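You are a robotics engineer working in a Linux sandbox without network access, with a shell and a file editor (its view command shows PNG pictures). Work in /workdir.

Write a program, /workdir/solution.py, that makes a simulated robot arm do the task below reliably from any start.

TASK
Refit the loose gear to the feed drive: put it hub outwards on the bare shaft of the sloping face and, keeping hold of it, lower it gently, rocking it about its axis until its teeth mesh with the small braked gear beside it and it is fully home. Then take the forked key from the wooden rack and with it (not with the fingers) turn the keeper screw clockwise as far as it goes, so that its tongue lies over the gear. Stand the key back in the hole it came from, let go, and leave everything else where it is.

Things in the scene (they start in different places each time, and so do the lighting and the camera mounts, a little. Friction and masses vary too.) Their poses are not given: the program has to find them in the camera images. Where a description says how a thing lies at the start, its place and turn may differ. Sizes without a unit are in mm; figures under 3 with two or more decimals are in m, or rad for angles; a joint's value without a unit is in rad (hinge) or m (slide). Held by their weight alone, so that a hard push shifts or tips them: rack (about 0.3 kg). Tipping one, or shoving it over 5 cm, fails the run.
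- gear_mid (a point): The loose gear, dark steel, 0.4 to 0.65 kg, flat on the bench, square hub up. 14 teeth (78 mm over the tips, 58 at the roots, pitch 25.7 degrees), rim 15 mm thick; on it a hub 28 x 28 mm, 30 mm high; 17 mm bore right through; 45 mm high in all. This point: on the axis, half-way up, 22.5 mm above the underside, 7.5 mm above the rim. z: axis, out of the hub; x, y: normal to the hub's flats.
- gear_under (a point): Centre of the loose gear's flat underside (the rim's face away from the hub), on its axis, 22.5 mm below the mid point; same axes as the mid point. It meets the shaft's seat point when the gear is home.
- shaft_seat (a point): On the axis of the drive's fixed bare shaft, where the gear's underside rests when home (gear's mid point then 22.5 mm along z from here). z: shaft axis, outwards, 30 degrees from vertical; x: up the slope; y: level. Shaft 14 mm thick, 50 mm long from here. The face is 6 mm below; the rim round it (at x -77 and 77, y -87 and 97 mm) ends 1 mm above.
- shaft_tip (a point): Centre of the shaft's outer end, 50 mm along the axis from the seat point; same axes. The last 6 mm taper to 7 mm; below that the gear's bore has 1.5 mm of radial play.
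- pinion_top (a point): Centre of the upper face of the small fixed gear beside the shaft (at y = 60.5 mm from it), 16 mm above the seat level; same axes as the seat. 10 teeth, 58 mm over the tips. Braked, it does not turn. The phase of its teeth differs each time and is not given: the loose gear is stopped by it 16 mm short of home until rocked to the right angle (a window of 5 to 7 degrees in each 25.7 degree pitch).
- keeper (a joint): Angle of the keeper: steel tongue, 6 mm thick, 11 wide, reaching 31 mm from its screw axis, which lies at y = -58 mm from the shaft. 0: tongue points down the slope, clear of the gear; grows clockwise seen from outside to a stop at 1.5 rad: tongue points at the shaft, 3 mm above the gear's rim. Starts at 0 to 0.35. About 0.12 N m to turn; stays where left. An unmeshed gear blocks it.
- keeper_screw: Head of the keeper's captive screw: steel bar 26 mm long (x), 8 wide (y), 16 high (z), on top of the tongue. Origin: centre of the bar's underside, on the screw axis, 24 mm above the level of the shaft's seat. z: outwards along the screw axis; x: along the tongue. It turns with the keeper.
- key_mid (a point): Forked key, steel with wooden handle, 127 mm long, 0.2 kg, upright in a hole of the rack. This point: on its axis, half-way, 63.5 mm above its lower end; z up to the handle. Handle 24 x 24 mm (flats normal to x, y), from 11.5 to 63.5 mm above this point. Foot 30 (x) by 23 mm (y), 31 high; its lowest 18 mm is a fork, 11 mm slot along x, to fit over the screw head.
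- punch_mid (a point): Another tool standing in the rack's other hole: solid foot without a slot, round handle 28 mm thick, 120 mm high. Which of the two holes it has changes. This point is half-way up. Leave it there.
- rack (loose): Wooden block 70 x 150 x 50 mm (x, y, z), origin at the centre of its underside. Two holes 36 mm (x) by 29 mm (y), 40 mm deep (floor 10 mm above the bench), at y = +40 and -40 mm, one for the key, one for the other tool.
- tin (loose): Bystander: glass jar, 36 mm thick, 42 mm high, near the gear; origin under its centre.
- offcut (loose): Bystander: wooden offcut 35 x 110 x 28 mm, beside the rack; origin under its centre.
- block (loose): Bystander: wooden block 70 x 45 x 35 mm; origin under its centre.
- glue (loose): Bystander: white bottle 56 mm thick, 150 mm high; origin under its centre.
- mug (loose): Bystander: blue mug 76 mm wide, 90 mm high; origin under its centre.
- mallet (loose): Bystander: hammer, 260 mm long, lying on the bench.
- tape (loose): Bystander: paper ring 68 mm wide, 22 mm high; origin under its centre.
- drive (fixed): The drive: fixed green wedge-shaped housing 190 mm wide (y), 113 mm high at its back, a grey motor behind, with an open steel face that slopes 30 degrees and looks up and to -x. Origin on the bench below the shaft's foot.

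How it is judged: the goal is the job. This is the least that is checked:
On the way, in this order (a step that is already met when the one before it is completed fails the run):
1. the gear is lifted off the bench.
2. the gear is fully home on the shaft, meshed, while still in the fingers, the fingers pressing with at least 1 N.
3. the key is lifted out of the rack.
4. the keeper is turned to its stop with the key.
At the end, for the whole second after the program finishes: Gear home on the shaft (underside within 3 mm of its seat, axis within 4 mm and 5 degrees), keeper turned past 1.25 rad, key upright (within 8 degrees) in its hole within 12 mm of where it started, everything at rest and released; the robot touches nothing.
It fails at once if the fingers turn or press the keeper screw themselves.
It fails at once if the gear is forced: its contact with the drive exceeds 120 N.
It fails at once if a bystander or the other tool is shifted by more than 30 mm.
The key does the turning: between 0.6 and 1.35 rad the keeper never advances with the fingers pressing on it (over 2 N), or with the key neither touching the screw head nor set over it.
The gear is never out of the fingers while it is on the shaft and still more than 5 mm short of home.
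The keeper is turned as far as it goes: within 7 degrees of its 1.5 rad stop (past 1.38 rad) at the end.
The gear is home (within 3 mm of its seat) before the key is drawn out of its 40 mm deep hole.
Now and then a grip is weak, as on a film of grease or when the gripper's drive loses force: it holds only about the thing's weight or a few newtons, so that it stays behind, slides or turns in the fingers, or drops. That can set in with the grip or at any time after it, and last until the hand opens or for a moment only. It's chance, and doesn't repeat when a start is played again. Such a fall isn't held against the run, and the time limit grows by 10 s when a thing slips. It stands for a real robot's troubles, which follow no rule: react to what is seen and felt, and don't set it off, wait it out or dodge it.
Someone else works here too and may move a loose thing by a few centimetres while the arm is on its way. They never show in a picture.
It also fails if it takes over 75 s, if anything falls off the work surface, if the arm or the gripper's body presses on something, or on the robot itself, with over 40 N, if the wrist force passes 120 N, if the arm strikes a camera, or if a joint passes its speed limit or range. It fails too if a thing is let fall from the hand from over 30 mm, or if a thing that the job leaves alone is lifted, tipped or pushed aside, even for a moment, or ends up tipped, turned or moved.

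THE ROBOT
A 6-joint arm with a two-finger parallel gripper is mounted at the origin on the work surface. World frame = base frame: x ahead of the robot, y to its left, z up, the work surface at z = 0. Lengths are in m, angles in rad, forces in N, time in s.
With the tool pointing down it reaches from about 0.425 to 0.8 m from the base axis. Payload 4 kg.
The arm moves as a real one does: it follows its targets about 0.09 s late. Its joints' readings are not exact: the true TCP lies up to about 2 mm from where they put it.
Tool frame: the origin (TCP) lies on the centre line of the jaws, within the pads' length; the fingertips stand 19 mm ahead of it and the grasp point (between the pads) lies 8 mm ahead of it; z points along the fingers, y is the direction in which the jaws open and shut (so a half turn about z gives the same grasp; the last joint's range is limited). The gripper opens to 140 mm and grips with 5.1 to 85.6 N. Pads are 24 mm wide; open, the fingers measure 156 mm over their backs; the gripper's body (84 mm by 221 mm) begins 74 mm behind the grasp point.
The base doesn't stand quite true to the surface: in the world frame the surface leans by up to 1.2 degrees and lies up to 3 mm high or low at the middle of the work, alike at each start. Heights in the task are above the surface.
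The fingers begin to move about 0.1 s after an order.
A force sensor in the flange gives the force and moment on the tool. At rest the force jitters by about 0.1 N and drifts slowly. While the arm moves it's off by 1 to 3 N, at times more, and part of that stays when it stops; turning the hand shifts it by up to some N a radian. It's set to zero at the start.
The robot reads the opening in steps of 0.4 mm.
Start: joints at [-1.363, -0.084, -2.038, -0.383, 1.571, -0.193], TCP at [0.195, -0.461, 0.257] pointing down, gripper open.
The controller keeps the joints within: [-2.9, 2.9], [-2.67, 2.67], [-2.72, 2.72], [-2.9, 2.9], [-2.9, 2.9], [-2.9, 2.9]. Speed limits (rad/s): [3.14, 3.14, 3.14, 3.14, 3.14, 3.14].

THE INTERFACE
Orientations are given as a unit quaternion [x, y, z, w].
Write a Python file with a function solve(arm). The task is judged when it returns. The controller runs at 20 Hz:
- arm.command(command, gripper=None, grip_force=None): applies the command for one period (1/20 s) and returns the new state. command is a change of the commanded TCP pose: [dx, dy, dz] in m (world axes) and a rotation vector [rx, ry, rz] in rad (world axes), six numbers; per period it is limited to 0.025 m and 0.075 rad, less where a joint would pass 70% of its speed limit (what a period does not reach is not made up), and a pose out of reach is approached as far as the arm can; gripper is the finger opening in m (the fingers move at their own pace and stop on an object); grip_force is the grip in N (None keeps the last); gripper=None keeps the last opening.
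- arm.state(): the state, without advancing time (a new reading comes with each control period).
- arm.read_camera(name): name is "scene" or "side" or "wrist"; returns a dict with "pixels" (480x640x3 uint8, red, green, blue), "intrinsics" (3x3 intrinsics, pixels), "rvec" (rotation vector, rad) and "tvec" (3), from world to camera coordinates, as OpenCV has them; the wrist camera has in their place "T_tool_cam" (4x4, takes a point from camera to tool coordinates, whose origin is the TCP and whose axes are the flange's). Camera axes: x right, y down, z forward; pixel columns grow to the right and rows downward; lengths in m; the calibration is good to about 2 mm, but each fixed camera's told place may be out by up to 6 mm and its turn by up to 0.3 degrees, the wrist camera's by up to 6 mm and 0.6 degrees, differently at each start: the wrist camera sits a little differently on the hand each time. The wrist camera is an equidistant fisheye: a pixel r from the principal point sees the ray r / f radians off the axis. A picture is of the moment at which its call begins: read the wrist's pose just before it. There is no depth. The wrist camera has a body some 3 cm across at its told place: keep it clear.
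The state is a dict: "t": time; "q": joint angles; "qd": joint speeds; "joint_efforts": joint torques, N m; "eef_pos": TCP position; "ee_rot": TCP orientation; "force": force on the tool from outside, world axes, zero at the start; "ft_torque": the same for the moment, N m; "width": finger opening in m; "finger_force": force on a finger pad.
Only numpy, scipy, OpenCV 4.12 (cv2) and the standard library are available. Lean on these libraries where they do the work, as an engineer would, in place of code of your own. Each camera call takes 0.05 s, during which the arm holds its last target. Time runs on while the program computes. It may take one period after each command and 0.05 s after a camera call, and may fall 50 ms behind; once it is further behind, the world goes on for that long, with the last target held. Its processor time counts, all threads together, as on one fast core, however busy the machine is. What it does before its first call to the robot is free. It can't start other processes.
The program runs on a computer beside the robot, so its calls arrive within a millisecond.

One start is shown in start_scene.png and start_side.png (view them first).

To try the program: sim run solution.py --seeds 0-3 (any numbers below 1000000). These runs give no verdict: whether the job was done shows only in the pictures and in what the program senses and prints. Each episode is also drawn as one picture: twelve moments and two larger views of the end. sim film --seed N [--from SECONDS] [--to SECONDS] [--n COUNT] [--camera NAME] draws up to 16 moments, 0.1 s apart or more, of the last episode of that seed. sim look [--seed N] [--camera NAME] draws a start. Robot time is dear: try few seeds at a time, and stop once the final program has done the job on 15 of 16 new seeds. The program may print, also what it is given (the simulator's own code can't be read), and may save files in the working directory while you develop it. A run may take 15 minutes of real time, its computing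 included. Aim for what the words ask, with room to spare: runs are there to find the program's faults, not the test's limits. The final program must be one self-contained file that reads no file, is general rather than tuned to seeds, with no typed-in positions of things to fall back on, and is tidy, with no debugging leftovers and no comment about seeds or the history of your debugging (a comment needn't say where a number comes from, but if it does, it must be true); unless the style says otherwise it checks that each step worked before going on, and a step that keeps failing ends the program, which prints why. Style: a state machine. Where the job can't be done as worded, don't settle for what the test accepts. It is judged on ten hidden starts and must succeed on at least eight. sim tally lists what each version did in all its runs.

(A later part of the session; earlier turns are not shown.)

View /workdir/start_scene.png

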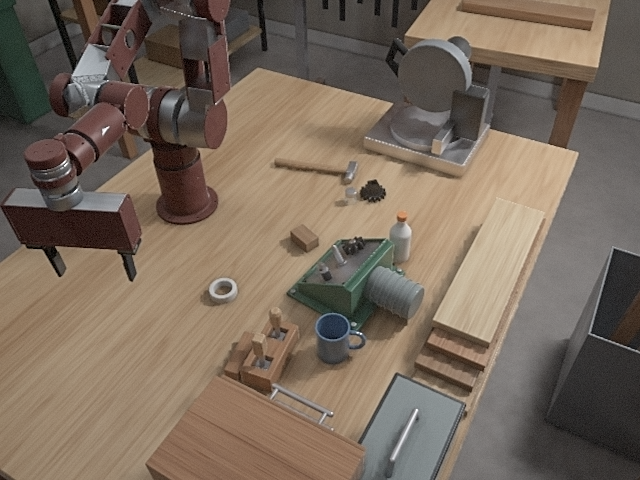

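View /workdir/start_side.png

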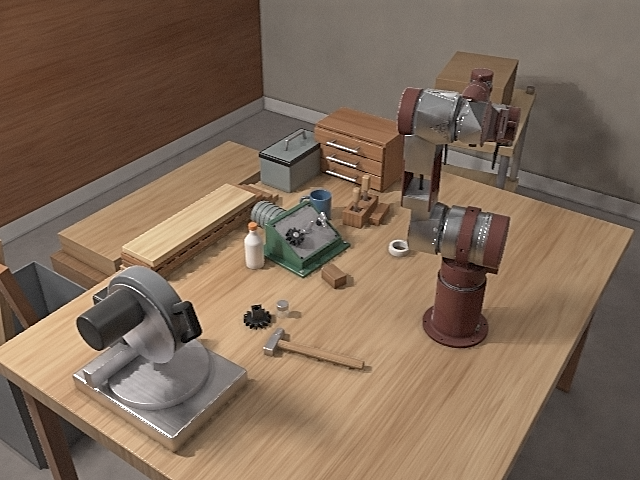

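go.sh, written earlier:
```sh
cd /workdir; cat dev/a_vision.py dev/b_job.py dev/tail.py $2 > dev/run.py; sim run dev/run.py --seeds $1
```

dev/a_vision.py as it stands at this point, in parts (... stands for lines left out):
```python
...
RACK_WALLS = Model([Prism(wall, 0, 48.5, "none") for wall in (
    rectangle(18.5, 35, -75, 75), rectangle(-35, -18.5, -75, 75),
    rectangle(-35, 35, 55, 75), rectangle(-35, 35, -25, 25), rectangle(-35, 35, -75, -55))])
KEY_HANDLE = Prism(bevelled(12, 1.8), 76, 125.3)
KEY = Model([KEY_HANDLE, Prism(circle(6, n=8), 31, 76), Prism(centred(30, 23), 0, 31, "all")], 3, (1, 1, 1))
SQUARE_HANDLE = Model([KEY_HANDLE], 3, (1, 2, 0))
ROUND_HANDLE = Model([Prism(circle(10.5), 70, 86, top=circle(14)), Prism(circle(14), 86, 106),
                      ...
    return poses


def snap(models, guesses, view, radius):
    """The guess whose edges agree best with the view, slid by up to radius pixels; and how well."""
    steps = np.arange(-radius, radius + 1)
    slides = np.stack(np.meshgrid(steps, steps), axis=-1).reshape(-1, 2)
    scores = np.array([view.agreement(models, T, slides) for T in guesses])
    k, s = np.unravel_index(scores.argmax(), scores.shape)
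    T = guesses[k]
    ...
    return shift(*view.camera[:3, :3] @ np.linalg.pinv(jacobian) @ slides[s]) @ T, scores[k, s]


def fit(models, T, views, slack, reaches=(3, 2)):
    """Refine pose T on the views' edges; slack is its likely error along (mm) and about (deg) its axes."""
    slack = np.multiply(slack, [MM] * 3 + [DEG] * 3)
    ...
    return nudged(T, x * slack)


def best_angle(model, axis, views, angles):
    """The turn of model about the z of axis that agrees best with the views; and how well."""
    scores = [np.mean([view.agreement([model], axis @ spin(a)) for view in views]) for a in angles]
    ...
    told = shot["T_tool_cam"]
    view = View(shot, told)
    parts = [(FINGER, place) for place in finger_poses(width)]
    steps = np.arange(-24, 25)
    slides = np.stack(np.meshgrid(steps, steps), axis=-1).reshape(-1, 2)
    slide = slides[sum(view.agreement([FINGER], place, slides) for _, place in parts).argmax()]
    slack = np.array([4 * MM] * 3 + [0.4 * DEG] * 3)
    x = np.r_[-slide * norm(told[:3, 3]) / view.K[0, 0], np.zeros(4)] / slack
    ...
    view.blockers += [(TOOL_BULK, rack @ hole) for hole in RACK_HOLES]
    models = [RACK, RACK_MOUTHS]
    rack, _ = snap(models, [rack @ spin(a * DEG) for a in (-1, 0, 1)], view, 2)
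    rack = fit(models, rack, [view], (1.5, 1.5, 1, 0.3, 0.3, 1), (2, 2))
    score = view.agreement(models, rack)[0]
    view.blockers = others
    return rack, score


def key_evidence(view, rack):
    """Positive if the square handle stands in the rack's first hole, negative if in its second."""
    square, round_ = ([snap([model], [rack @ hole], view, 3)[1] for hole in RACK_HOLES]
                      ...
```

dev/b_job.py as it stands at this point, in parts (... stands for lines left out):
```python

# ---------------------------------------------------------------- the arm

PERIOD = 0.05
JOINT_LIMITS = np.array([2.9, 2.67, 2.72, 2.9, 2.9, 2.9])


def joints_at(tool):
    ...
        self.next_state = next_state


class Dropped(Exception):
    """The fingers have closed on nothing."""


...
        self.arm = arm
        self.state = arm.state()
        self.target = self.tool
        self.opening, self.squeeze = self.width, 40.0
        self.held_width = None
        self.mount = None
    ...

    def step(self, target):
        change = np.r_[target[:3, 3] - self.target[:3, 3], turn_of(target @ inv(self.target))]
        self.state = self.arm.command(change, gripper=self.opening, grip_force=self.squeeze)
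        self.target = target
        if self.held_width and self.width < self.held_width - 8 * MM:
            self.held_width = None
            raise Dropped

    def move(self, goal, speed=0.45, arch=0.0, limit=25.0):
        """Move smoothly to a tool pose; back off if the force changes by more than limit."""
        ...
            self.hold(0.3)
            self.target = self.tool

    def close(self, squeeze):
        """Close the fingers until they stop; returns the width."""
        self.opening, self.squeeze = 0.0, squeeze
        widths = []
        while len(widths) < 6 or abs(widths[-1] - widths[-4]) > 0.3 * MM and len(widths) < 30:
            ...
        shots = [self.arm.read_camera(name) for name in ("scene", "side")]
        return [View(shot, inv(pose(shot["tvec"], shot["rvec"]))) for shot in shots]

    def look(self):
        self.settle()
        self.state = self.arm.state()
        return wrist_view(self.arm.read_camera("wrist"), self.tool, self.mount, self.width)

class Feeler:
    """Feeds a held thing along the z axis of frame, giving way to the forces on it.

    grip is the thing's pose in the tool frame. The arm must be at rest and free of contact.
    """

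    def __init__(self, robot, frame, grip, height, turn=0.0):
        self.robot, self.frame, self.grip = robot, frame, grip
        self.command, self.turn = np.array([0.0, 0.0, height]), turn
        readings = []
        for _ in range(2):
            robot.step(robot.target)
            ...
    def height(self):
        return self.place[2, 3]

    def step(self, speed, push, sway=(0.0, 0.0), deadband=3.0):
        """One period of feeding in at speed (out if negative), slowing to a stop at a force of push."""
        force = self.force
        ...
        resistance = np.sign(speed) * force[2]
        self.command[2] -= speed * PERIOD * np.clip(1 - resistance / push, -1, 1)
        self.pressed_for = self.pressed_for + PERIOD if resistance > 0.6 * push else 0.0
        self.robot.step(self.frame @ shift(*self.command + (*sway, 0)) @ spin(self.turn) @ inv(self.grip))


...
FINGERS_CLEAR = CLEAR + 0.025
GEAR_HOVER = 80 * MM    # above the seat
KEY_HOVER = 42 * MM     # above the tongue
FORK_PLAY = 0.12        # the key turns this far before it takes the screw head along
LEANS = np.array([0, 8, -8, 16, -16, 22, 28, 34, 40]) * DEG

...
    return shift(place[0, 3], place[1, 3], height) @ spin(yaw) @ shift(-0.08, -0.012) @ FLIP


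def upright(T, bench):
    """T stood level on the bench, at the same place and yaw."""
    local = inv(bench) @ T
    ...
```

```bash
cd /workdir; python3 - <<'E'
s=open('dev/a_vision.py').read()
a=s.index("def fit(models");b=s.index("def best_angle")
s=s[:a]+'''def fit(models, T, views, slack, reaches=(3, 2), axes=None):
    """Refine pose T on the views' edges.

    slack is T's likely error along (mm) and about (degrees) its own axes, or those of the pose axes.
    """
    slack = np.multiply(slack, [MM] * 3 + [DEG] * 3)
    axes = T if axes is None else axes
    within = inv(axes) @ T
    x = np.zeros(6)
    for reach in reaches:
        pairs = [(view, inv(view.camera), view.match(model, nudged(axes, x * slack) @ within, reach))
                 for view in views for model in models]

        def residuals(x):
            moved = nudged(axes, x * slack) @ within
            return np.concatenate([view.misfit(m, back @ moved, reach) for view, back, m in pairs] + [x])

        x = least_squares(residuals, x, max_nfev=4).x
    return nudged(axes, x * slack) @ within


def track(models, T, view, slack, radius=5):
    """A thing expected within radius pixels of pose T: its pose, and how well that agrees."""
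    T = fit(models, snap(models, [T], view, radius)[0], [view], slack)
    return T, view.agreement(models, T)[0]


'''+s[b:]
s=s.replace('''KEY = Model([KEY_HANDLE, Prism(circle(6, n=8), 31, 76), Prism(centred(30, 23), 0, 31, "all")], 3, (1, 1, 1))''',
'''KEY = Model([KEY_HANDLE, Prism(circle(6, n=8), 31, 76), Prism(centred(30, 23), 18, 31, "all"),
             Prism(rectangle(-15, 15, 5.5, 11.5), 0, 18), Prism(rectangle(-15, 15, -11.5, -5.5), 0, 18)],
            3, (1, 1, 1), lambda x, y, z: (abs(z - 18) > 0.1) | (abs(y) < 5.5))''')
s=s.replace("Prism(bevelled(12, 1.8), 76, 125.3)","Prism(bevelled(11.8, 1.8), 76, 124.5)")
s=s.replace("rack = fit(models, rack, [view], (1.5, 1.5, 1, 0.3, 0.3, 1), (2, 2))","rack = fit(models, rack, [view], (1.5, 1.5, 2, 0.3, 0.3, 1), (2, 2))")
s=s.replace('''def key_evidence''','''def find_held(model, view, tool, grip):
    """The pose in the hand of a thing that was last held with grip, and how well that agrees.

    Flat pads let a thing slide along the tool's x and z and turn about its y, and nothing else.
    """
    def refined(guess):
        T = fit([model], guess, [view], (2, 0.3, 2, 0.2, 1.5, 0.2), axes=tool)
        return inv(tool) @ T, view.agreement([model], T)[0]

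    found = refined(snap([model], [tool @ grip], view, 2)[0])
    if found[1] < 0.3:
        guesses = [tool @ shift(z=slide * MM) @ pitch(angle * DEG) @ grip
                   for slide in (-6, 4, 14, 24) for angle in range(-45, 46, 5)]
        found = max(found, refined(snap([model], guesses, view, 30, across=2)[0]), key=lambda f: f[1])
    return found


def key_evidence''')
s=s.replace('''def snap(models, guesses, view, radius):
    """The guess whose edges agree best with the view, slid by up to radius pixels; and how well."""
    steps = np.arange(-radius, radius + 1)
    slides = np.stack(np.meshgrid(steps, steps), axis=-1).reshape(-1, 2)
''','''def slides_within(radius, across=None):
    """Whole-pixel slides of up to radius, or of up to across along the picture's rows."""
    across = radius if across is None else across
    return np.array(list(product(range(-across, across + 1), range(-radius, radius + 1))))


def snap(models, guesses, view, radius, across=None):
    """The guess whose edges agree best with the view, slid by up to radius pixels; and how well."""
    slides = slides_within(radius, across)
''')
s=s.replace('''    steps = np.arange(-24, 25)
    slides = np.stack(np.meshgrid(steps, steps), axis=-1).reshape(-1, 2)
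''','''    slides = slides_within(24)
''')
open('dev/a_vision.py','w').write(s)

s=open('dev/b_job.py').read()
a=s.index("def upright(T, bench)")
s=s[:a]+'''def upright(T):
    """T stood level on the bench, at the same place and yaw."""
    return shift(T[0, 3], T[1, 3]) @ spin(yaw_of(T))


def squared(grip, hold):
    """grip as the pads leave it: centred between them, with its flats as flush as in the grasp hold."""
    error = grip @ hold
    return shift(error[0, 3], 0, error[2, 3]) @ pitch(turn_of(error)[1]) @ inv(hold)


class State(Enum):
    SURVEY = auto()
    STUDY_DRIVE = auto()
    FIND_GEAR = auto()
    PICK_GEAR = auto()
    CARRY_GEAR = auto()
    START_GEAR = auto()
    MESH_GEAR = auto()
    RELEASE_GEAR = auto()
    FIND_KEY = auto()
    PICK_KEY = auto()
    CARRY_KEY = auto()
    ENGAGE_KEY = auto()
    TURN_KEEPER = auto()
    CHECK_KEEPER = auto()
    RETURN_KEY = auto()
    STAND_KEY = auto()
    DONE = auto()
    # Recovery
    SET_GEAR_DOWN = auto()
    SEARCH_GEAR = auto()
    SEARCH_KEY = auto()


class Job:
    """The state machine. Each state is the method of the same name and returns the next state."""

    MAX_FAILURES = 4

    def __init__(self, arm):
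        self.robot = Robot(arm)
        self.views = []             # pictures that show where the bench is clear
        self.drive = self.seat = self.gear = self.rack = None
        self.hole = None            # the key's hole, in the rack's frame
        self.pinion_phase = self.keeper_angle = None
        self.keeper_closed = False
        self.held = None            # model of the thing in the hand
        self.hold = None            # the grasp that was planned for it
        self.grip = None            # its pose in the tool frame, as last seen
        self.key_flip = 0.0         # which way round the fork goes on the screw head
        self.feeler = None

    def run(self):
        state, failures = State.SURVEY, dict.fromkeys(State, 0)
        while state is not State.DONE:
            print(f"{self.robot.time:5.1f} s  {state.name}")
            try:
                state = getattr(self, state.name.lower())()
            except Trouble as trouble:
                print(f"         {trouble}")
                failures[state] += 1
                if failures[state] >= self.MAX_FAILURES:
                    print(f"Giving up: {state.name} keeps failing: {trouble}")
                    return
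                if isinstance(trouble, Dropped):
                    state = State.SEARCH_GEAR if self.held is GEAR else State.SEARCH_KEY
                else:
                    state = trouble.next_state or state
        print(f"{self.robot.time:5.1f} s  done")

    # ---- shared steps

    def rise(self, height=FINGERS_CLEAR):
        if self.robot.target[2, 3] < height - 2 * MM:
            self.robot.move(raised(self.robot.target, height))

    def take(self, model, place, hold, width, retry):
        """Close the fingers on the thing at place and check that they lie flat on it."""
        robot = self.robot
        closed = robot.close()
        DBG('closed',None,[],closed,robot.state['finger_force'])
        if abs(closed - width) > 2 * MM:
            robot.open(width + 22 * MM)
            raise Trouble(f"the fingers stopped at {closed / MM:.0f} mm, not {width / MM:.0f} mm", retry)
        robot.held_width = closed
        self.held, self.hold = model, hold
        self.grip = squared(inv(robot.tool) @ place, hold)

    def carry(self, place, **options):
        """Move the held thing to place."""
        self.robot.move(place @ inv(self.grip), **options)

    def held_pose(self):
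        return self.robot.tool @ self.grip

    def grip_is_sound(self, view):
        """Measure the held thing's pose in the hand; False if it has slipped or is pressed weakly."""
        old=self.grip
        grip, score = find_held(self.held, view, self.robot.tool, self.grip)
        if score > 0.2:
            self.grip = squared(grip, self.hold)
        slip = self.grip @ self.hold
        DBG('held',view,[(self.held,self.robot.tool@grip)],score,(grip@self.hold)[:3,3]*1e3,turn_of(grip@self.hold)/DEG,self.robot.state['finger_force'],self.robot.width*1e3)
        return (norm(slip[:3, 3]) < 5 * MM and norm(turn_of(slip)) < 4 * DEG
                and self.robot.state["finger_force"] > GRIP_FORCE / 2)

    def update_seat(self, view, *hidden_by):
        """Measure the drive again, from the picture in which the held thing is measured."""
        view.blockers += hidden_by
        seat, score = track(DRIVE, self.seat, view, (2, 2, 2, 0.15, 0.15, 0.5), 3)
        d=inv(self.seat)@seat
        DBG('seat',view,[(m,seat) for m in DRIVE],score,d[:3,3]*1e3,turn_of(d)/DEG)
        if score > 0.35:
            self.seat = seat

    def read_keeper(self, view, largest):
        turn, s = best_angle(KEEPER, self.seat @ SCREW_AXIS, [view], -np.arange(-0.05, largest, 0.025))
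        DBG('keeper',view,[(KEEPER,self.seat@SCREW_AXIS@spin(turn))],-turn,s)
        return -turn

    # ---- looking round

    def survey(self):
        robot = self.robot
        if robot.mount is None:
            mount, score = calibrate(robot.arm.read_camera("wrist"), robot.width)
            if score < 0.5:
                robot.move(spin(0.15) @ robot.target)
                robot.settle()
                raise Trouble("the wrist camera does not see the fingers well")
            robot.mount = mount
        self.views = robot.fixed_views()
        drive, = scan(self.views, DRIVE_COLOURS, *WORKSPACE, 0.008, np.arange(-50, 51, 10) * DEG)
        robot.move(shift(max(drive[0, 3] - 0.06, 0.42), drive[1, 3] / 2, 0.28) @ FLIP)
        self.views.append(robot.look())
        self.drive, = scan(self.views, DRIVE_COLOURS, shift(*drive[:2, 3]), (0.12, 0.12), 0.005,
                           np.arange(-60, 61, 5) * DEG)
        self.gear, = scan(self.views, GEAR_COLOURS, *WORKSPACE, 0.005)
        self.rack, = scan(self.views, RACK_COLOURS, *WORKSPACE, 0.005, np.arange(-90, 90, 12) * DEG)
        return State.STUDY_DRIVE

    def drive_viewpoint(self, distance):
        """The tool pose nearest to square on the drive's face, at about distance, that is within reach."""
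        seat = self.drive @ SEAT_ON_BENCH
        return min((seat @ pitch(lean) @ shift(-0.04, -0.01, distance) @ FLIP for lean in LEANS if lean >= 0),
                   key=lambda tool: strain([tool]))

    def study_drive(self):
        robot = self.robot
        robot.move(self.drive_viewpoint(0.12))
        view = robot.look()
        seat, score = find_drive(view, self.drive)
        if score < 0.35:
            self.rise(0.26)
            raise Trouble("the drive is not where it seemed to be", State.SURVEY)
        self.seat = fit(DRIVE, seat, [view, self.views[-1]], (2, 2, 2, 0.5, 0.5, 1), (2,))
        self.views.append(view)
        self.pinion_phase, s1 = best_angle(PINION, self.seat @ PINION_AXIS, [view], np.arange(36) * DEG)
        self.keeper_angle = self.read_keeper(view, 0.42)
        DBG('drive',view,[(RIM,self.seat),(FITTINGS,self.seat),(PINION,self.seat@PINION_AXIS@spin(self.pinion_phase))],score,self.seat[:3,3]*1e3,(self.seat@inv(SEAT_ON_BENCH))[:2,2]*1e3,yaw_of(self.seat)/DEG,self.pinion_phase/DEG,s1)
        return State.FIND_GEAR

    # ---- the gear

    def find_gear(self):
        robot = self.robot
        self.rise()
        robot.opening = 0.06
        robot.move(overhead(self.gear, FINGERS_CLEAR, bearing_of(self.gear)) @ shift(0.03))
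        view = robot.look()
        gear, score = find_gear(view, upright(self.gear), 0.08)
        DBG('gear',view,[(GEAR,gear)],score,gear[:3,3]*1e3,(gear-self.gear)[:2,3]*1e3)
        if score < 0.22:
            raise Trouble("the gear is not where it seemed to be", State.SEARCH_GEAR)
        self.gear = gear
        self.views.append(view)
        return State.PICK_GEAR

    def plan_gear_grasp(self):
        """The grasp that is within reach at both ends, has room, and leans and twists least."""
        def cost(option):
            quarter, lean = option
            pick = self.gear @ gear_grasp(quarter, lean)
            work = [self.seat @ shift(z=h) @ gear_grasp(0, lean) for h in (0, GEAR_HOVER)]
            hard = strain([pick, raised(pick, FINGERS_CLEAR), *work])
            if hard > 1:
                return np.inf
            return 100 * hard + 10 * crowding(self.views, pick) + 2 * abs(lean) + 0.3 * abs(joints_at(pick)[5])

        best=min(product(range(4), LEANS), key=cost)
        DBG('plan',None,[],best,cost(best),[round(crowding(self.views,self.gear@gear_grasp(k,0)),2) for k in range(4)])
        return gear_grasp(*best)

    def pick_gear(self):
        robot = self.robot
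        hold = self.plan_gear_grasp()
        robot.opening = 0.05
        robot.move(raised(self.gear @ hold, FINGERS_CLEAR - 0.02))
        for height, speed in ((40 * MM, 0.3), (0, 0.12)):
            robot.move(self.gear @ shift(z=height) @ hold, speed, limit=12)
            view = robot.look()
            gear, score = track([GEAR], self.gear, view, (3, 3, 2, 0.5, 0.5, 2))
            DBG('gear',view,[(GEAR,gear)],score,gear[:3,3]*1e3)
            if score < 0.22:
                raise Trouble("the gear has been moved", State.FIND_GEAR)
            self.gear = gear
        self.take(GEAR, self.gear, hold, 28 * MM, State.FIND_GEAR)
        robot.move(shift(z=15 * MM) @ robot.target)
        if not self.grip_is_sound(robot.look()):
            raise Trouble("the gear slips as it is lifted", State.SET_GEAR_DOWN)
        return State.CARRY_GEAR

    def gear_home(self):
        """The meshed gear's pose that has the hand's camera side most nearly up the slope."""
        in_mesh = -wrap(self.pinion_phase + np.pi / 2, 2 * np.pi / 10) * 10 / 14
        natural = -yaw_of(self.hold)
        return self.seat @ spin(natural + wrap(in_mesh - natural, GEAR_PITCH))

    def carry_gear(self):
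        robot = self.robot
        hover = self.gear_home() @ shift(z=GEAR_HOVER)
        if norm(self.held_pose()[:3, 3] - hover[:3, 3]) > 0.05:
            self.rise(CLEAR + 0.04)
            self.carry(hover, arch=0.025)
        view = robot.look()
        if not self.grip_is_sound(view):
            raise Trouble("the gear has slipped in the fingers", State.SET_GEAR_DOWN)
        self.update_seat(view, (GEAR_BULK, self.held_pose()))
        return State.START_GEAR

    def start_gear(self):
        """Feed the gear over the end of the shaft."""
        home = self.gear_home()
        self.carry(home @ shift(z=54 * MM))
        feeler = self.feeler = Feeler(self.robot, home, self.grip, 54 * MM)
        while feeler.height > 38 * MM:
            feeler.step(0.02, 10)
            if feeler.pressed_for > 1.0:
                self.carry(home @ shift(z=GEAR_HOVER))
                raise Trouble("the gear does not go onto the shaft", State.CARRY_GEAR)
        return State.MESH_GEAR

    def mesh_gear(self):
        """Lower the gear, rocking it about the angle seen to mesh; more widely while teeth stand on teeth."""
        robot, feeler = self.robot, self.feeler
        amplitude, phase = 2 * DEG, 0.0
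        while feeler.height > 11 * MM and feeler.pressed_for < (7 if feeler.height < 20 * MM else 0.6):
            if feeler.pressed_for:
                amplitude = min(amplitude + 0.15 * DEG, 0.6 * GEAR_PITCH)
            if feeler.height < 22 * MM:
                phase += min(0.55, 0.9 * DEG / amplitude)
                feeler.turn = amplitude * np.sin(phase)
            feeler.step(0.012 if feeler.height < 22 * MM else 0.03, 8)
        feeler.turn = yaw_of(feeler.place)
        while feeler.pressed_for < 0.3 and feeler.height > -10 * MM:
            feeler.turn += np.clip(0.01 * feeler.torque, -0.005, 0.005)
            feeler.step(0.02 if feeler.height > 5 * MM else 0.008, 8)
        DBG('home',None,[],feeler.place[:3,3]*1e3,feeler.command*1e3,feeler.force,yaw_of(feeler.place)/DEG,amplitude/DEG)
        self.grip_is_sound(robot.look(settle=False))
        feeler.regrip(self.grip)
        if feeler.height > 3 * MM:
            raise Trouble(f"the gear stops {feeler.height / MM:.0f} mm short of home")
        return State.RELEASE_GEAR

    def release_gear(self):
        robot = self.robot
        gear = self.held_pose()
        robot.open(0.045)
        robot.move(shift(*self.seat[:3, 2] * 0.06) @ robot.target)
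        view = robot.look()
        self.gear, score = track([GEAR], gear, view, (2, 2, 2, 0.5, 0.5, 3))
        self.update_seat(view, (GEAR_BULK, self.seat))
        DBG('gearhome',view,[(GEAR,self.gear)],score,(inv(self.seat)@self.gear)[:3,3]*1e3); _D[-1][3].pop()
        if score > 0.22 and (inv(self.seat) @ self.gear)[2, 3] > 8 * MM:
            raise Trouble("the gear is not home after all", State.PICK_GEAR)
        return State.FIND_KEY

    def set_gear_down(self):
        """Put a slipping gear back on the bench, to take it afresh."""
        robot = self.robot
        spot = self.spot
        if norm(self.held_pose()[:2, 3] - spot[:2, 3]) > 0.03:
            self.carry(raised(spot, CLEAR), arch=0.03)
            self.carry(raised(spot, 0.04))
            self.grip_is_sound(robot.look())
        start = max(self.held_pose()[2, 3] - spot[2, 3], 0.0)
        self.carry(spot @ shift(z=start))
        feeler = Feeler(robot, spot, self.grip, start)
        while feeler.pressed_for < 0.1 and feeler.height > -3 * MM:
            feeler.step(0.03, 6)
        self.gear = spot
        robot.open(0.05)
        return State.FIND_GEAR

    def search_gear(self):
        self.robot.open(0.06)
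        self.rise(0.28)
        self.robot.hold(0.5)
        DBG('lost',self.robot.look(),[])
        self.robot.fixed_views()
        return State.FIND_GEAR

    # ---- the key

    def look_at_rack(self, height):
        """Measure the rack from straight above; returns the picture."""
        robot = self.robot
        for _ in range(3):
            robot.move(overhead(self.rack, height, bearing_of(self.rack)))
            view = robot.look()
            rack, score = find_rack(view, upright(self.rack), 0.08, np.arange(-90, 90, 6) * DEG)
            off_centre = norm(rack[:2, 3] - self.rack[:2, 3])
            DBG('rack',view,[(RACK,rack),(RACK_MOUTHS,rack)],score,rack[:3,3]*1e3,yaw_of(rack)/DEG,off_centre)
            self.rack = rack
            if score > 0.35 and off_centre < 0.035:
                return view
        raise Trouble("cannot make out the rack")

    def find_key(self):
        self.rise(0.21)
        self.robot.opening = 0.08
        view = self.look_at_rack(0.23)
        self.views.append(view)
        if self.hole is None:
            evidence = key_evidence(view, self.rack)
            DBG('evidence',None,[],evidence)
            if abs(evidence) < 0.1:
                self.rack = shift(0.025) @ self.rack
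                raise Trouble("cannot tell the key from the other tool")
            self.hole = RACK_HOLES[0 if evidence > 0 else 1]
        return State.PICK_KEY

    def key_on_screw(self, angle, height=0.0, flip=None):
        return self.seat @ SCREW_AXIS @ shift(z=height) @ spin((self.key_flip if flip is None else flip) - angle)

    def plan_key_grasp(self, key):
        """As for the gear; jaws across the slot are preferred, for they centre it on the screw head."""
        def cost(option):
            quarter, lean, flip = option
            hold = grasp(KEY_GRASP_HEIGHT, quarter, lean)
            work = [self.key_on_screw(angle, h, flip) @ hold
                    for angle in (self.keeper_angle, 0.9, KEEPER_STOP + 0.25) for h in (0, KEY_HOVER)]
            hard = strain([key @ hold, shift(z=CLEAR) @ key @ hold, *work])
            if hard > 1:
                return np.inf
            return (100 * hard + 10 * crowding(self.views, key @ hold) + 2 * abs(lean) + 0.8 * (quarter % 2)
                    + 0.3 * (abs(joints_at(key @ hold)[5]) + abs(joints_at(work[2])[5])))

        best = min(product(range(4), LEANS, (0, np.pi)), key=cost)
        DBG('plan',None,[],best,cost(best),[round(crowding(self.views,key@grasp(.097,k,0)),2) for k in range(4)])
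        quarter, lean, self.key_flip = best
        return grasp(KEY_GRASP_HEIGHT, quarter, lean)

    def track_key_in_rack(self, key, radius):
        view = self.robot.look()
        view.blockers.append((RACK_WALLS, self.rack))
        key, score = track([KEY], key, view, (2, 2, 1, 0.5, 0.5, 2), radius)
        DBG('key',view,[(KEY,key)],score,(inv(self.rack@self.hole)@key)[:3,3]*1e3,turn_of(inv(self.rack@self.hole)@key)/DEG)
        return key, score

    def pick_key(self):
        robot = self.robot
        key = self.rack @ self.hole
        hold = self.plan_key_grasp(key)
        robot.opening = 0.046
        for height, speed in ((60 * MM, 0.3), (0, 0.15)):
            robot.move(key @ shift(z=height) @ hold, speed, limit=12)
            key, score = self.track_key_in_rack(key, 7)
            if score < 0.3:
                raise Trouble("the key is not where it was", State.FIND_KEY)
        self.take(KEY, key, hold, 24 * MM, State.FIND_KEY)
        self.carry(key @ shift(z=25 * MM), speed=0.12)
        view = robot.look()
        view.blockers.append((RACK_WALLS, self.rack))
        if not self.grip_is_sound(view):
            raise Trouble("the key slips as it is lifted", State.STAND_KEY)
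        return State.CARRY_KEY

    def carry_key(self):
        robot = self.robot
        hover = self.key_on_screw(self.keeper_angle, KEY_HOVER)
        if norm(self.held_pose()[:3, 3] - hover[:3, 3]) > 0.15:
            self.carry(raised(self.held_pose(), CLEAR))
            self.carry(hover, arch=0.03)
        else:
            self.carry(hover)
        view = robot.look()
        if not self.grip_is_sound(view):
            raise Trouble("the key has slipped in the fingers", State.RETURN_KEY)
        self.update_seat(view, (GEAR_BULK, self.seat), (KEY, self.held_pose()))
        return State.ENGAGE_KEY

    def engage_key(self):
        """Set the fork over the screw head, wiggling it if it lands on top."""
        robot = self.robot
        self.carry(self.key_on_screw(self.keeper_angle, 21 * MM))
        feeler = self.feeler = Feeler(robot, self.key_on_screw(self.keeper_angle), self.grip, 21 * MM)
        stuck = 0.0
        while feeler.height > 12 * MM and stuck < 4:
            stuck += PERIOD if feeler.pressed_for or stuck else 0
            size = min(stuck / 2.5, 1)
            feeler.turn = 9 * DEG * size * np.sin(2.6 * stuck)
            feeler.sway = np.array([0, 3.5 * MM * size * np.sin(7 * stuck), 0])
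            feeler.step(0.015, 5)
        while feeler.pressed_for < 0.1 and feeler.height > -5 * MM:
            feeler.step(0.025 if feeler.height > 5 * MM else 0.01, 6)
        DBG('engaged',None,[],feeler.place[:3,3]*1e3,feeler.command*1e3,feeler.force,stuck)
        self.grip_is_sound(robot.look(settle=False))
        feeler.regrip(self.grip)
        if feeler.height > 6 * MM:
            self.lift_key_off()
            raise Trouble("the fork does not go over the screw head", State.CHECK_KEEPER)
        feeler.command[2] = feeler.height + 2 * MM
        return State.TURN_KEEPER

    def turn_keeper(self):
        """Turn clockwise until the moment rises at the stop, then ease off and lift the key away."""
        feeler, rate = self.feeler, 0.0
        to_stop = KEEPER_STOP + FORK_PLAY - self.keeper_angle
        running = feeler.torque
        while -feeler.turn < to_stop + 0.2 and feeler.torque - running < 0.35:
            near_stop = -feeler.turn > to_stop - 0.15
            rate = max(rate - 0.2, 0.3) if near_stop else min(rate + 0.15, 0.8)
            feeler.turn -= rate * PERIOD
            running += 0.08 * (feeler.torque - running)
            feeler.step(0, 1, deadband=7)
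        DBG('turned',None,[],self.keeper_angle-feeler.turn,self.keeper_angle-yaw_of(feeler.place),feeler.torque,running,feeler.force,feeler.command*1e3)
        for feeler.turn in np.linspace(feeler.turn, yaw_of(feeler.place) + FORK_PLAY, 6):
            feeler.step(0, 1, deadband=7)
        self.lift_key_off()
        return State.CHECK_KEEPER

    def lift_key_off(self):
        feeler = self.feeler
        while feeler.command[2] < 22 * MM:
            feeler.step(-0.04, 20, deadband=7)
        self.robot.move(shift(*self.seat[:3, 2] * (KEY_HOVER - feeler.command[2])) @ self.robot.target)

    def check_keeper(self):
        robot = self.robot
        view = robot.look()
        if self.grip_is_sound(view):
            robot.move(self.drive_viewpoint(0.18))
        else:
            self.rise(0.27)
        view = robot.look()
        sound = self.grip_is_sound(view)
        self.update_seat(view, (GEAR_BULK, self.seat), (KEY, self.held_pose()))
        self.keeper_angle = self.read_keeper(view, KEEPER_STOP + 0.15)
        self.keeper_closed = self.keeper_angle > KEEPER_STOP - 0.08
        if not self.keeper_closed:
            raise Trouble(f"the keeper stands at {self.keeper_angle:.2f} rad",
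                          State.CARRY_KEY if sound else State.RETURN_KEY)
        return State.RETURN_KEY

    def return_key(self):
        robot = self.robot
        self.rise(0.24)
        self.carry(raised(self.rack @ self.hole, CLEAR - 0.01), arch=0.03)
        view = robot.look()
        self.grip_is_sound(view)
        view.blockers += [(KEY, self.held_pose())] + [(TOOL_BULK, self.rack @ h) for h in RACK_HOLES if h is not self.hole]
        rack, score = track([RACK, RACK_MOUTHS], self.rack, view, (1.5, 1.5, 0.5, 0.1, 0.1, 0.7))
        d=inv(self.rack)@rack
        DBG('rack',view,[(RACK,rack),(RACK_MOUTHS,rack)],score,d[:3,3]*1e3,yaw_of(d)/DEG)
        if score < 0.35:
            self.look_at_rack(0.28)
            raise Trouble("the rack has been moved")
        self.rack = rack
        self.carry(self.rack @ self.hole @ shift(z=75 * MM), speed=0.3, limit=12)
        self.grip_is_sound(robot.look())
        self.carry(self.rack @ self.hole @ shift(z=46 * MM), speed=0.3, limit=12)
        return State.STAND_KEY

    def stand_key(self):
        robot = self.robot
        hole = self.rack @ self.hole
        feeler = Feeler(robot, hole, self.grip, (inv(hole) @ self.held_pose())[2, 3])
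        while feeler.pressed_for < (0.1 if feeler.height < 8 * MM else 1.0) and feeler.height > -4 * MM:
            feeler.step(0.04 if 7 * MM < feeler.height < 35 * MM else 0.02, 5, deadband=1.5)
        DBG('stood',None,[],feeler.place[:3,3]*1e3,feeler.command*1e3,feeler.force)
        view = robot.look(settle=False)
        view.blockers.append((RACK_WALLS, self.rack))
        self.grip_is_sound(view)
        if (inv(hole) @ self.held_pose())[2, 3] > 10 * MM:
            self.carry(raised(self.held_pose(), CLEAR))
            raise Trouble("the key does not go into its hole", State.RETURN_KEY)
        robot.open(0.046)
        robot.move(shift(z=0.07) @ robot.target, 0.3)
        key, score = self.track_key_in_rack(hole, 9)
        if score < 0.25 or norm((inv(hole) @ key)[:3, 3]) > 8 * MM:
            raise Trouble("the key is not standing in its hole", State.SEARCH_KEY)
        return State.DONE if self.keeper_closed else State.PICK_KEY

    def search_key(self):
        self.robot.open(0.06)
        self.rise(0.28)
        self.robot.hold(0.5)
        DBG('lost',self.robot.look(),[])
        self.robot.fixed_views()
        return State.FIND_KEY


def solve(arm):
    Job(arm).run()
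'''
s=s.replace('''class Dropped(Exception):
    """The fingers have closed on nothing."""''','''class Dropped(Trouble):
    """The fingers have closed on nothing."""''').replace("raise Dropped\n",'raise Dropped("the fingers have lost what they held")\n')
s=s.replace("self.opening, self.squeeze = self.width, 40.0","self.opening = self.width").replace("grip_force=self.squeeze","grip_force=GRIP_FORCE").replace("def close(self, squeeze)","def close(self)").replace("self.opening, self.squeeze = 0.0, squeeze","self.opening = 0.0").replace("PERIOD = 0.05\n","PERIOD = 0.05\nGRIP_FORCE = 60.0\n")
s=s.replace('''    def look(self):
        self.settle()
''','''    def look(self, settle=True):
        if settle:
            self.settle()
''')
s=s.replace('''    grip is the thing's pose in the tool frame. The arm must be at rest and free of contact.
    """

    def __init__(self, robot, frame, grip, height, turn=0.0):
        self.robot, self.frame, self.grip = robot, frame, grip
        self.command, self.turn = np.array([0.0, 0.0, height]), turn
''','''    grip is the thing's pose in the tool frame. It starts at height, free of contact.
    """

    def __init__(self, robot, frame, grip, height):
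        self.robot, self.frame, self.grip = robot, frame, grip
        self.command, self.sway, self.turn = np.array([0.0, 0.0, height]), np.zeros(3), 0.0
        robot.settle()
''')
s=s.replace("def step(self, speed, push, sway=(0.0, 0.0), deadband=3.0):","""def regrip(self, grip):
        \"\"\"Take note that the thing sits higher or lower in the hand than was thought.\"\"\"
        rise = (inv(self.frame) @ self.robot.tool @ grip)[2, 3] - self.height
        self.grip = self.grip @ shift(z=rise)
        self.command[2] += rise
        self.pressed_for = 0.0

    def step(self, speed, push, deadband=3.0):""").replace("shift(*self.command + (*sway, 0))","shift(*self.command + self.sway)")
s=s.replace("FORK_PLAY = 0.12","KEY_GRASP_HEIGHT = 97 * MM\nWORKSPACE = shift(0.5), (0.22, 0.5)     # its middle and half-widths\nFORK_PLAY = 0.12")
s=s.replace("        self.take(GEAR,","        self.spot = self.gear\n        self.take(GEAR,")
open('dev/b_job.py','w').write(s)
E
time bash dev/go.sh 2-5
```

```text
seed 2: ran (45.54 s, 1.74 s of it while the program computed)
  peaks (forces smoothed over 0.04 s; joint_speed as a share of its limit): {'wrist_N': 9.54, 'joint_speed': 0.56}
  printed:
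      0.0 s  SURVEY
      3.4 s  STUDY_DRIVE
            # keeper 0.325 0.394
            # drive 0.672 [576.39  95.68  78.49] [-13.33  -0.12] -18.354 1.0 0.236
      5.4 s  FIND_GEAR
            # gear 0.447 [ 530.54 -298.74   -0.44] [-4.46 -8.74]
      7.9 s  PICK_GEAR
            # plan (3, 0.0) 0.214 [0.0, 0.0, 0.0, 0.0]
            # gear 0.477 [ 530.83 -298.28   -1.96]
            # gear 0.514 [ 530.89 -297.91   -2.11]
            # closed 0.028 59.999
            # held 0.427 [-0.85 -0.31  0.94] [-0.06 -0.07 -0.04] 59.998 27.588
     12.1 s  CARRY_GEAR
            # held 0.317 [-0.75 -0.09  0.58] [ 0.07  0.45 -0.08] 59.998 27.588
            # seat 0.673 [-0.02  0.37  0.91] [-0.01 -0.01 -0.05]
     15.2 s  START_GEAR
     16.8 s  MESH_GEAR
            # home [ 0.31 -0.67 -0.22] [ 0.    0.   -0.31] [-0.89  1.96  8.63] 1.294 2.0
            # held 0.321 [-0.09 -0.11 -0.92] [ 0.01  0.45 -0.06] 60.0 27.588
     19.5 s  RELEASE_GEAR
            # seat 0.714 [-0.05  0.21 -0.1 ] [ 0.01 -0.04  0.03]
            # gearhome 0.101 [-0.79  0.19  2.46]
     20.6 s  FIND_KEY
            # rack 0.616 [422.13 214.79  -0.25] -13.881 0.014
            # evidence -0.391
     22.6 s  PICK_KEY
            # plan (0, 0.0, 0) 0.485 [0.0, 0.02, 0.0, 0.02]
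            # key 0.525 [-0.02 -0.37 -0.34] [-0.29 -0.08 -0.09]
            # key 0.565 [-0.26 -0.61 -0.64] [-0.41 -0.33  0.83]
            # closed 0.024 59.746
            # held 0.542 [-1.01 -0.2   0.06] [ 0.09  1.12 -0.07] 59.745 23.958
     25.7 s  CARRY_KEY
            # held 0.533 [-1.8  -0.63  0.9 ] [-0.06  1.21 -0.08] 59.742 23.958
            # seat 0.705 [ 0.28 -0.94 -0.41] [-0.02 -0.02 -0.14]
     28.6 s  ENGAGE_KEY
            # engaged [0.86 0.53 0.68] [0.  0.  0.1] [-1.37 -0.85 11.29] 0.0
            # held 0.55 [-2.01 -0.17  1.7 ] [ 0.04  1.07 -0.07] 59.741 23.958
     30.8 s  TURN_KEEPER
            # turned 1.767 1.743 0.544 0.193 [-0.83 -1.3   0.66] [0.   0.   1.88]
     34.4 s  CHECK_KEEPER
            # held 0.531 [-2.29  0.12  2.89] [-0.08  1.14 -0.08] 59.746 23.958
            # held 0.434 [-2.87 -0.13  3.93] [ 0.07  1.62 -0.04] 59.742 23.958
            # seat 0.666 [ 0.09 -0.03  0.02] [-0.02 -0.    0.11]
            # keeper 1.6 0.55
     36.8 s  RETURN_KEY
            # held 0.539 [-3.58 -0.04  5.44] [-0.    1.57 -0.06] 59.745 23.958
            # rack 0.663 [ 0.35 -1.18 -0.43] 0.053
            # held 0.566 [-3.64 -0.07  5.66] [ 0.07  1.55 -0.05] 59.746 23.958
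     40.5 s  STAND_KEY
            # stood [-0.16 -0.23 -4.52] [ 0.    0.   -5.34] [-0.15 -0.42  0.98]
            # held 0.515 [-3.34  0.5   5.29] [ 0.06  2.31 -0.01] 59.745 23.958
            # key 0.549 [ 1.61 -0.54 -1.12] [-0.32 -0.02  0.21]
     44.2 s  done
    rec 2114
seed 3: ran (43.48 s, 1.88 s of it while the program computed)
  peaks (forces smoothed over 0.04 s; joint_speed as a share of its limit): {'wrist_N': 9.11, 'joint_speed': 0.48}
  printed:
      0.0 s  SURVEY
      3.2 s  STUDY_DRIVE
            # keeper 0.2 0.332
            # drive 0.644 [ 535.78 -135.9    77.09] [-13.34  -7.59] 2.889 14.0 0.209
      4.8 s  FIND_GEAR
            # gear 0.457 [ 544.29 -382.39   -1.03] [-0.71 -2.39]
      7.0 s  PICK_GEAR
            # plan (3, 0.0) 1.273 [0.2, 0.12, 0.2, 0.12]
            # gear 0.448 [ 544.74 -381.68   -2.52]
            # gear 0.449 [ 544.88 -381.51   -2.69]
            # closed 0.028 59.98
            # held 0.452 [-0.69 -0.04  0.81] [-0.02  0.49 -0.01] 59.999 27.588
     10.3 s  CARRY_GEAR
            # held 0.373 [-0.55 -0.12  0.43] [0.05 0.43 0.04] 60.0 27.588
            # seat 0.653 [-0.15  0.48  0.01] [-0.02  0.01 -0.07]
     13.3 s  START_GEAR
     14.9 s  MESH_GEAR
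            # home [-0.02 -0.7  -0.44] [ 0.   0.  -0.6] [ 0.95  1.3  10.02] 0.429 2.0
            # held 0.303 [-1.07 -0.07  0.62] [ 0.01 -0.36  0.03] 60.0 27.588
     17.6 s  RELEASE_GEAR
            # seat 0.677 [ 0.12  0.11 -0.03] [-0.   -0.02  0.01]
            # gearhome 0.27 [-1.63 -0.12 -0.46]
     18.6 s  FIND_KEY
            # rack 0.684 [543.68 182.81  -2.16] -8.638 0.003
            # evidence 0.42
     20.8 s  PICK_KEY
            # plan (0, 0.0, 0) 0.94 [0.08, 0.03, 0.08, 0.03]
            # key 0.641 [-0.93  0.3  -0.08] [-0.23 -0.22 -1.21]
            # key 0.606 [-1.11 -0.06  0.21] [-0.53 -0.57 -0.5 ]
            # closed 0.024 59.996
            # held 0.562 [-1.8  -0.08  0.87] [ 0.01  0.99 -0.04] 59.996 23.595
     24.1 s  CARRY_KEY
            # held 0.516 [-1.75 -0.11  0.56] [ 0.06  1.03 -0.  ] 59.996 23.595
            # seat 0.674 [ 0.12  0.14 -0.69] [-0.01 -0.05 -0.12]
     26.8 s  ENGAGE_KEY
            # engaged [ 1.91 -0.41 -0.07] [ 0.   0.  -1.2] [-1.32  1.38 11.48] 0.0
            # held 0.505 [-1.22 -0.57 -0.47] [-0.02  0.68  0.01] 59.995 23.595
     29.1 s  TURN_KEEPER
            # turned 1.762 1.736 0.739 0.187 [ 1.8  -1.88 -1.36] [0.   0.   2.95]
     32.9 s  CHECK_KEEPER
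            # held 0.519 [-1.38 -0.03 -0.25] [0.01 0.8  0.03] 59.997 23.595
            # held 0.555 [-1.6  -0.12  0.38] [ 0.05  0.99 -0.01] 59.996 23.595
            # seat 0.661 [-0.43 -0.83  0.05] [-0.04 -0.01  0.11]
            # keeper 1.575 0.484
     35.3 s  RETURN_KEY
            # held 0.382 [-1.97  0.03  1.38] [ 0.    0.72 -0.01] 59.996 23.595
            # rack 0.647 [-0.15  0.18 -0.1 ] 0.328
            # held 0.538 [-2.4   0.07  2.55] [-0.03  0.84 -0.05] 59.996 23.595
     38.5 s  STAND_KEY
            # stood [ 1.58  0.8  -1.83] [-0.07  0.   -2.97] [-3.1  -1.32  9.5 ]
            # held 0.55 [-3.2   0.54  2.95] [-0.06  2.7  -0.03] 60.003 23.595
            # key 0.701 [ 0.84  0.89 -0.53] [ 0.03 -0.08 -0.83]
     42.1 s  done
    rec 1191
seed 4: ran (44.73 s, 1.57 s of it while the program computed)
  peaks (forces smoothed over 0.04 s; joint_speed as a share of its limit): {'wrist_N': 8.24, 'joint_speed': 0.52}
  printed:
      0.0 s  SURVEY
      3.7 s  STUDY_DRIVE
            # keeper 0.35 0.535
            # drive 0.626 [621.51  -0.9   79.24] [-4.59  0.42] -18.907 14.0 0.256
      5.7 s  FIND_GEAR
            # gear 0.451 [ 475.88 -311.35   -0.84] [ 0.88 -1.35]
      7.7 s  PICK_GEAR
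            # plan (3, 0.0) 0.024 [0.0, 0.0, 0.0, 0.0]
            # gear 0.502 [ 476.9  -310.41   -1.96]
            # gear 0.509 [ 477.12 -310.19   -1.94]
            # closed 0.028 59.996
            # held 0.432 [-0.44 -0.1   1.25] [ 0.02 -0.13 -0.04] 53.562 27.951
     11.0 s  CARRY_GEAR
            # held 0.434 [-1.81 -0.34  1.46] [-0.07 -1.61  0.08] 60.0 27.588
            # seat 0.623 [-0.22  0.47 -0.08] [ 0.01 -0.03 -0.01]
     13.4 s  START_GEAR
     15.0 s  MESH_GEAR
            # home [ 0.76 -1.1  -0.21] [ 0.    0.   -0.92] [-1.02  1.86  9.95] -0.317 2.0
            # held 0.437 [-1.84 -0.14  1.59] [ 0.02 -1.71  0.03] 60.0 27.588
     17.6 s  RELEASE_GEAR
            # seat 0.666 [-0.03  0.2   0.15] [ 0.01 -0.02  0.01]
            # gearhome 0.483 [-1.07  0.12  0.09]
     18.7 s  FIND_KEY
            # rack 0.524 [400.16 358.62  -1.35] 13.152 0.051
            # rack 0.57 [399.76 359.68  -1.57] 13.719 0.001
            # evidence -0.405
     21.9 s  PICK_KEY
            # plan (0, 0.0, 0) 0.528 [0.02, 0.02, 0.02, 0.02]
            # key 0.455 [-0.39  1.27  0.18] [-0.02 -0.25 -0.04]
            # key 0.507 [-0.47  2.01 -0.16] [ 0.12 -0.24  0.43]
            # closed 0.024 59.578
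            # held 0.54 [-1.03  0.14  1.33] [-0.18  0.77 -0.04] 59.579 23.595
     24.8 s  CARRY_KEY
            # held 0.433 [-1.61  0.1   2.71] [-0.16  0.71 -0.05] 59.581 23.958
            # seat 0.646 [ 0.2  -0.48 -0.99] [-0.01 -0.02 -0.02]
     27.6 s  ENGAGE_KEY
            # engaged [ 1.15  0.81 -1.13] [ 0.    0.   -2.07] [-0.87 -1.35  9.9 ] 0.0
            # held 0.411 [-1.69  0.05  2.91] [-0.1   0.53 -0.01] 59.592 23.958
     29.9 s  TURN_KEEPER
            # turned 1.777 1.752 0.693 0.169 [-2.39  1.97 -2.4 ] [0.   0.   0.67]
     33.5 s  CHECK_KEEPER
            # held 0.479 [-1.97  0.14  3.88] [-0.13  0.9  -0.04] 59.585 23.958
            # held 0.547 [-2.49  0.52  5.02] [ 0.01  0.85 -0.04] 59.579 23.595
            # seat 0.656 [ 0.14 -0.49  0.42] [-0.   -0.02  0.02]
            # keeper 1.575 0.448
     35.9 s  RETURN_KEY
            # held 0.385 [-2.64  0.62  5.34] [0.01 0.91 0.  ] 59.579 23.595
            # rack 0.532 [ 0.21 -0.5  -0.14] -0.116
            # held 0.387 [-2.72  0.59  5.68] [-0.02  0.97 -0.01] 59.579 23.595
     39.5 s  STAND_KEY
            # stood [ 0.32  0.14 -4.37] [ 0.    0.   -5.75] [ 0.57 -0.85  1.16]
            # held 0.542 [-3.04  0.86  4.79] [-0.18  2.86 -0.01] 59.579 23.595
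            # key 0.466 [ 0.45  0.25 -0.08] [-0.04 -0.1  -0.42]
     43.3 s  done
    rec 1001
seed 5: ran (42.98 s, 1.83 s of it while the program computed)
  peaks (forces smoothed over 0.04 s; joint_speed as a share of its limit): {'wrist_N': 9.64, 'joint_speed': 0.56}
  printed:
      0.0 s  SURVEY
      3.8 s  STUDY_DRIVE
            # keeper 0.125 0.459
            # drive 0.657 [612.1   19.39  78.67] [-5.64 -2.93] -9.962 34.0 0.314
      6.0 s  FIND_GEAR
            # gear 0.442 [459.31 208.34  -1.39] [-5.69  3.34]
      8.0 s  PICK_GEAR
            # plan (0, 0.0) 0.019 [0.0, 0.0, 0.0, 0.0]
            # gear 0.401 [459.07 209.28  -2.46]
            # gear 0.41 [459.18 209.53  -1.74]
            # closed 0.028 59.997
            # held 0.41 [-0.32 -0.08  0.07] [-0.02  0.02  0.01] 59.995 27.588
     11.3 s  CARRY_GEAR
            # held 0.348 [-0.01 -0.05 -0.25] [-0.01 -0.12  0.05] 59.995 27.588
            # seat 0.735 [-0.17  0.52  0.08] [-0.03 -0.03 -0.08]
     13.9 s  START_GEAR
     15.5 s  MESH_GEAR
            # home [1.2  0.69 0.3 ] [ 0.    0.   -0.31] [-1.5  -0.51 10.05] 1.213 2.0
            # held 0.253 [ 0.28  0.08 -0.89] [-0.05 -0.23  0.09] 59.997 27.588
     18.1 s  RELEASE_GEAR
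            # seat 0.747 [-0.04  0.09  0.36] [-0.02 -0.02  0.  ]
            # gearhome 0.128 [-2.37  0.82  0.75]
     19.3 s  FIND_KEY
            # rack 0.618 [ 484.74 -207.12   -0.63] -3.444 0.01
            # evidence 0.507
     21.2 s  PICK_KEY
            # plan (0, 0.0, 0) 0.389 [0.0, 0.0, 0.0, 0.0]
            # key 0.521 [-0.36  2.34 -0.92] [-0.07  0.24 -0.69]
            # key 0.591 [-0.32  2.04 -1.12] [-0.17 -0.23  1.09]
            # closed 0.024 59.964
            # held 0.476 [-1.32  0.03  0.69] [-0.02  1.06  0.01] 59.964 23.595
     24.2 s  CARRY_KEY
            # held 0.47 [-1.7   0.45  1.94] [ 0.09  1.1  -0.05] 59.965 23.595
            # seat 0.714 [ 0.26 -0.27 -0.77] [-0.02 -0.    0.04]
     27.0 s  ENGAGE_KEY
            # engaged [ 1.78  0.49 -0.71] [ 0.    0.   -1.72] [-1.86 -0.09 11.79] 0.0
            # held 0.489 [-2.38  0.49  3.2 ] [ 0.01  0.98 -0.05] 59.966 23.595
     29.4 s  TURN_KEEPER
            # turned 1.752 1.728 0.372 0.015 [ 2.54  0.37 -0.62] [0.   0.   0.04]
     33.3 s  CHECK_KEEPER
            # held 0.52 [-2.85  0.68  4.64] [-0.08  1.07 -0.03] 59.968 23.595
            # held 0.55 [-3.22  0.5   5.42] [ 0.07  1.2  -0.02] 59.967 23.595
            # seat 0.717 [-0.46 -0.92 -0.04] [-0.01  0.   -0.03]
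            # keeper 1.625 0.442
     34.2 s  RETURN_KEY
            # held 0.449 [-3.67  0.1   6.06] [-0.12  1.51 -0.01] 59.965 23.595
            # rack 0.614 [-1.25  1.49 -0.3 ] 0.006
            # held 0.525 [-3.67  0.07  5.78] [-0.08  1.63 -0.03] 59.965 23.595
     37.8 s  STAND_KEY
            # stood [ 0.1   0.21 -4.69] [ 0.   -0.   -6.08] [ 0.55 -0.99  0.54]
            # held 0.516 [-3.85  0.06  6.27] [-0.11  2.33 -0.03] 59.964 23.595
            # key 0.582 [ 0.36 -0.26 -0.74] [-0.16  0.15  0.38]
     41.6 s  done
    rec 3080
seed 2 drawn, picture: /workdir/pics/film_16_2.png
seed 3 drawn, picture: /workdir/pics/film_16_3.png
seed 4 drawn, picture: /workdir/pics/film_16_4.png
seed 5 drawn, picture: /workdir/pics/film_16_5.png
4 run

real	1m58.463s
user	0m0.102s
sys	0m0.051s
```

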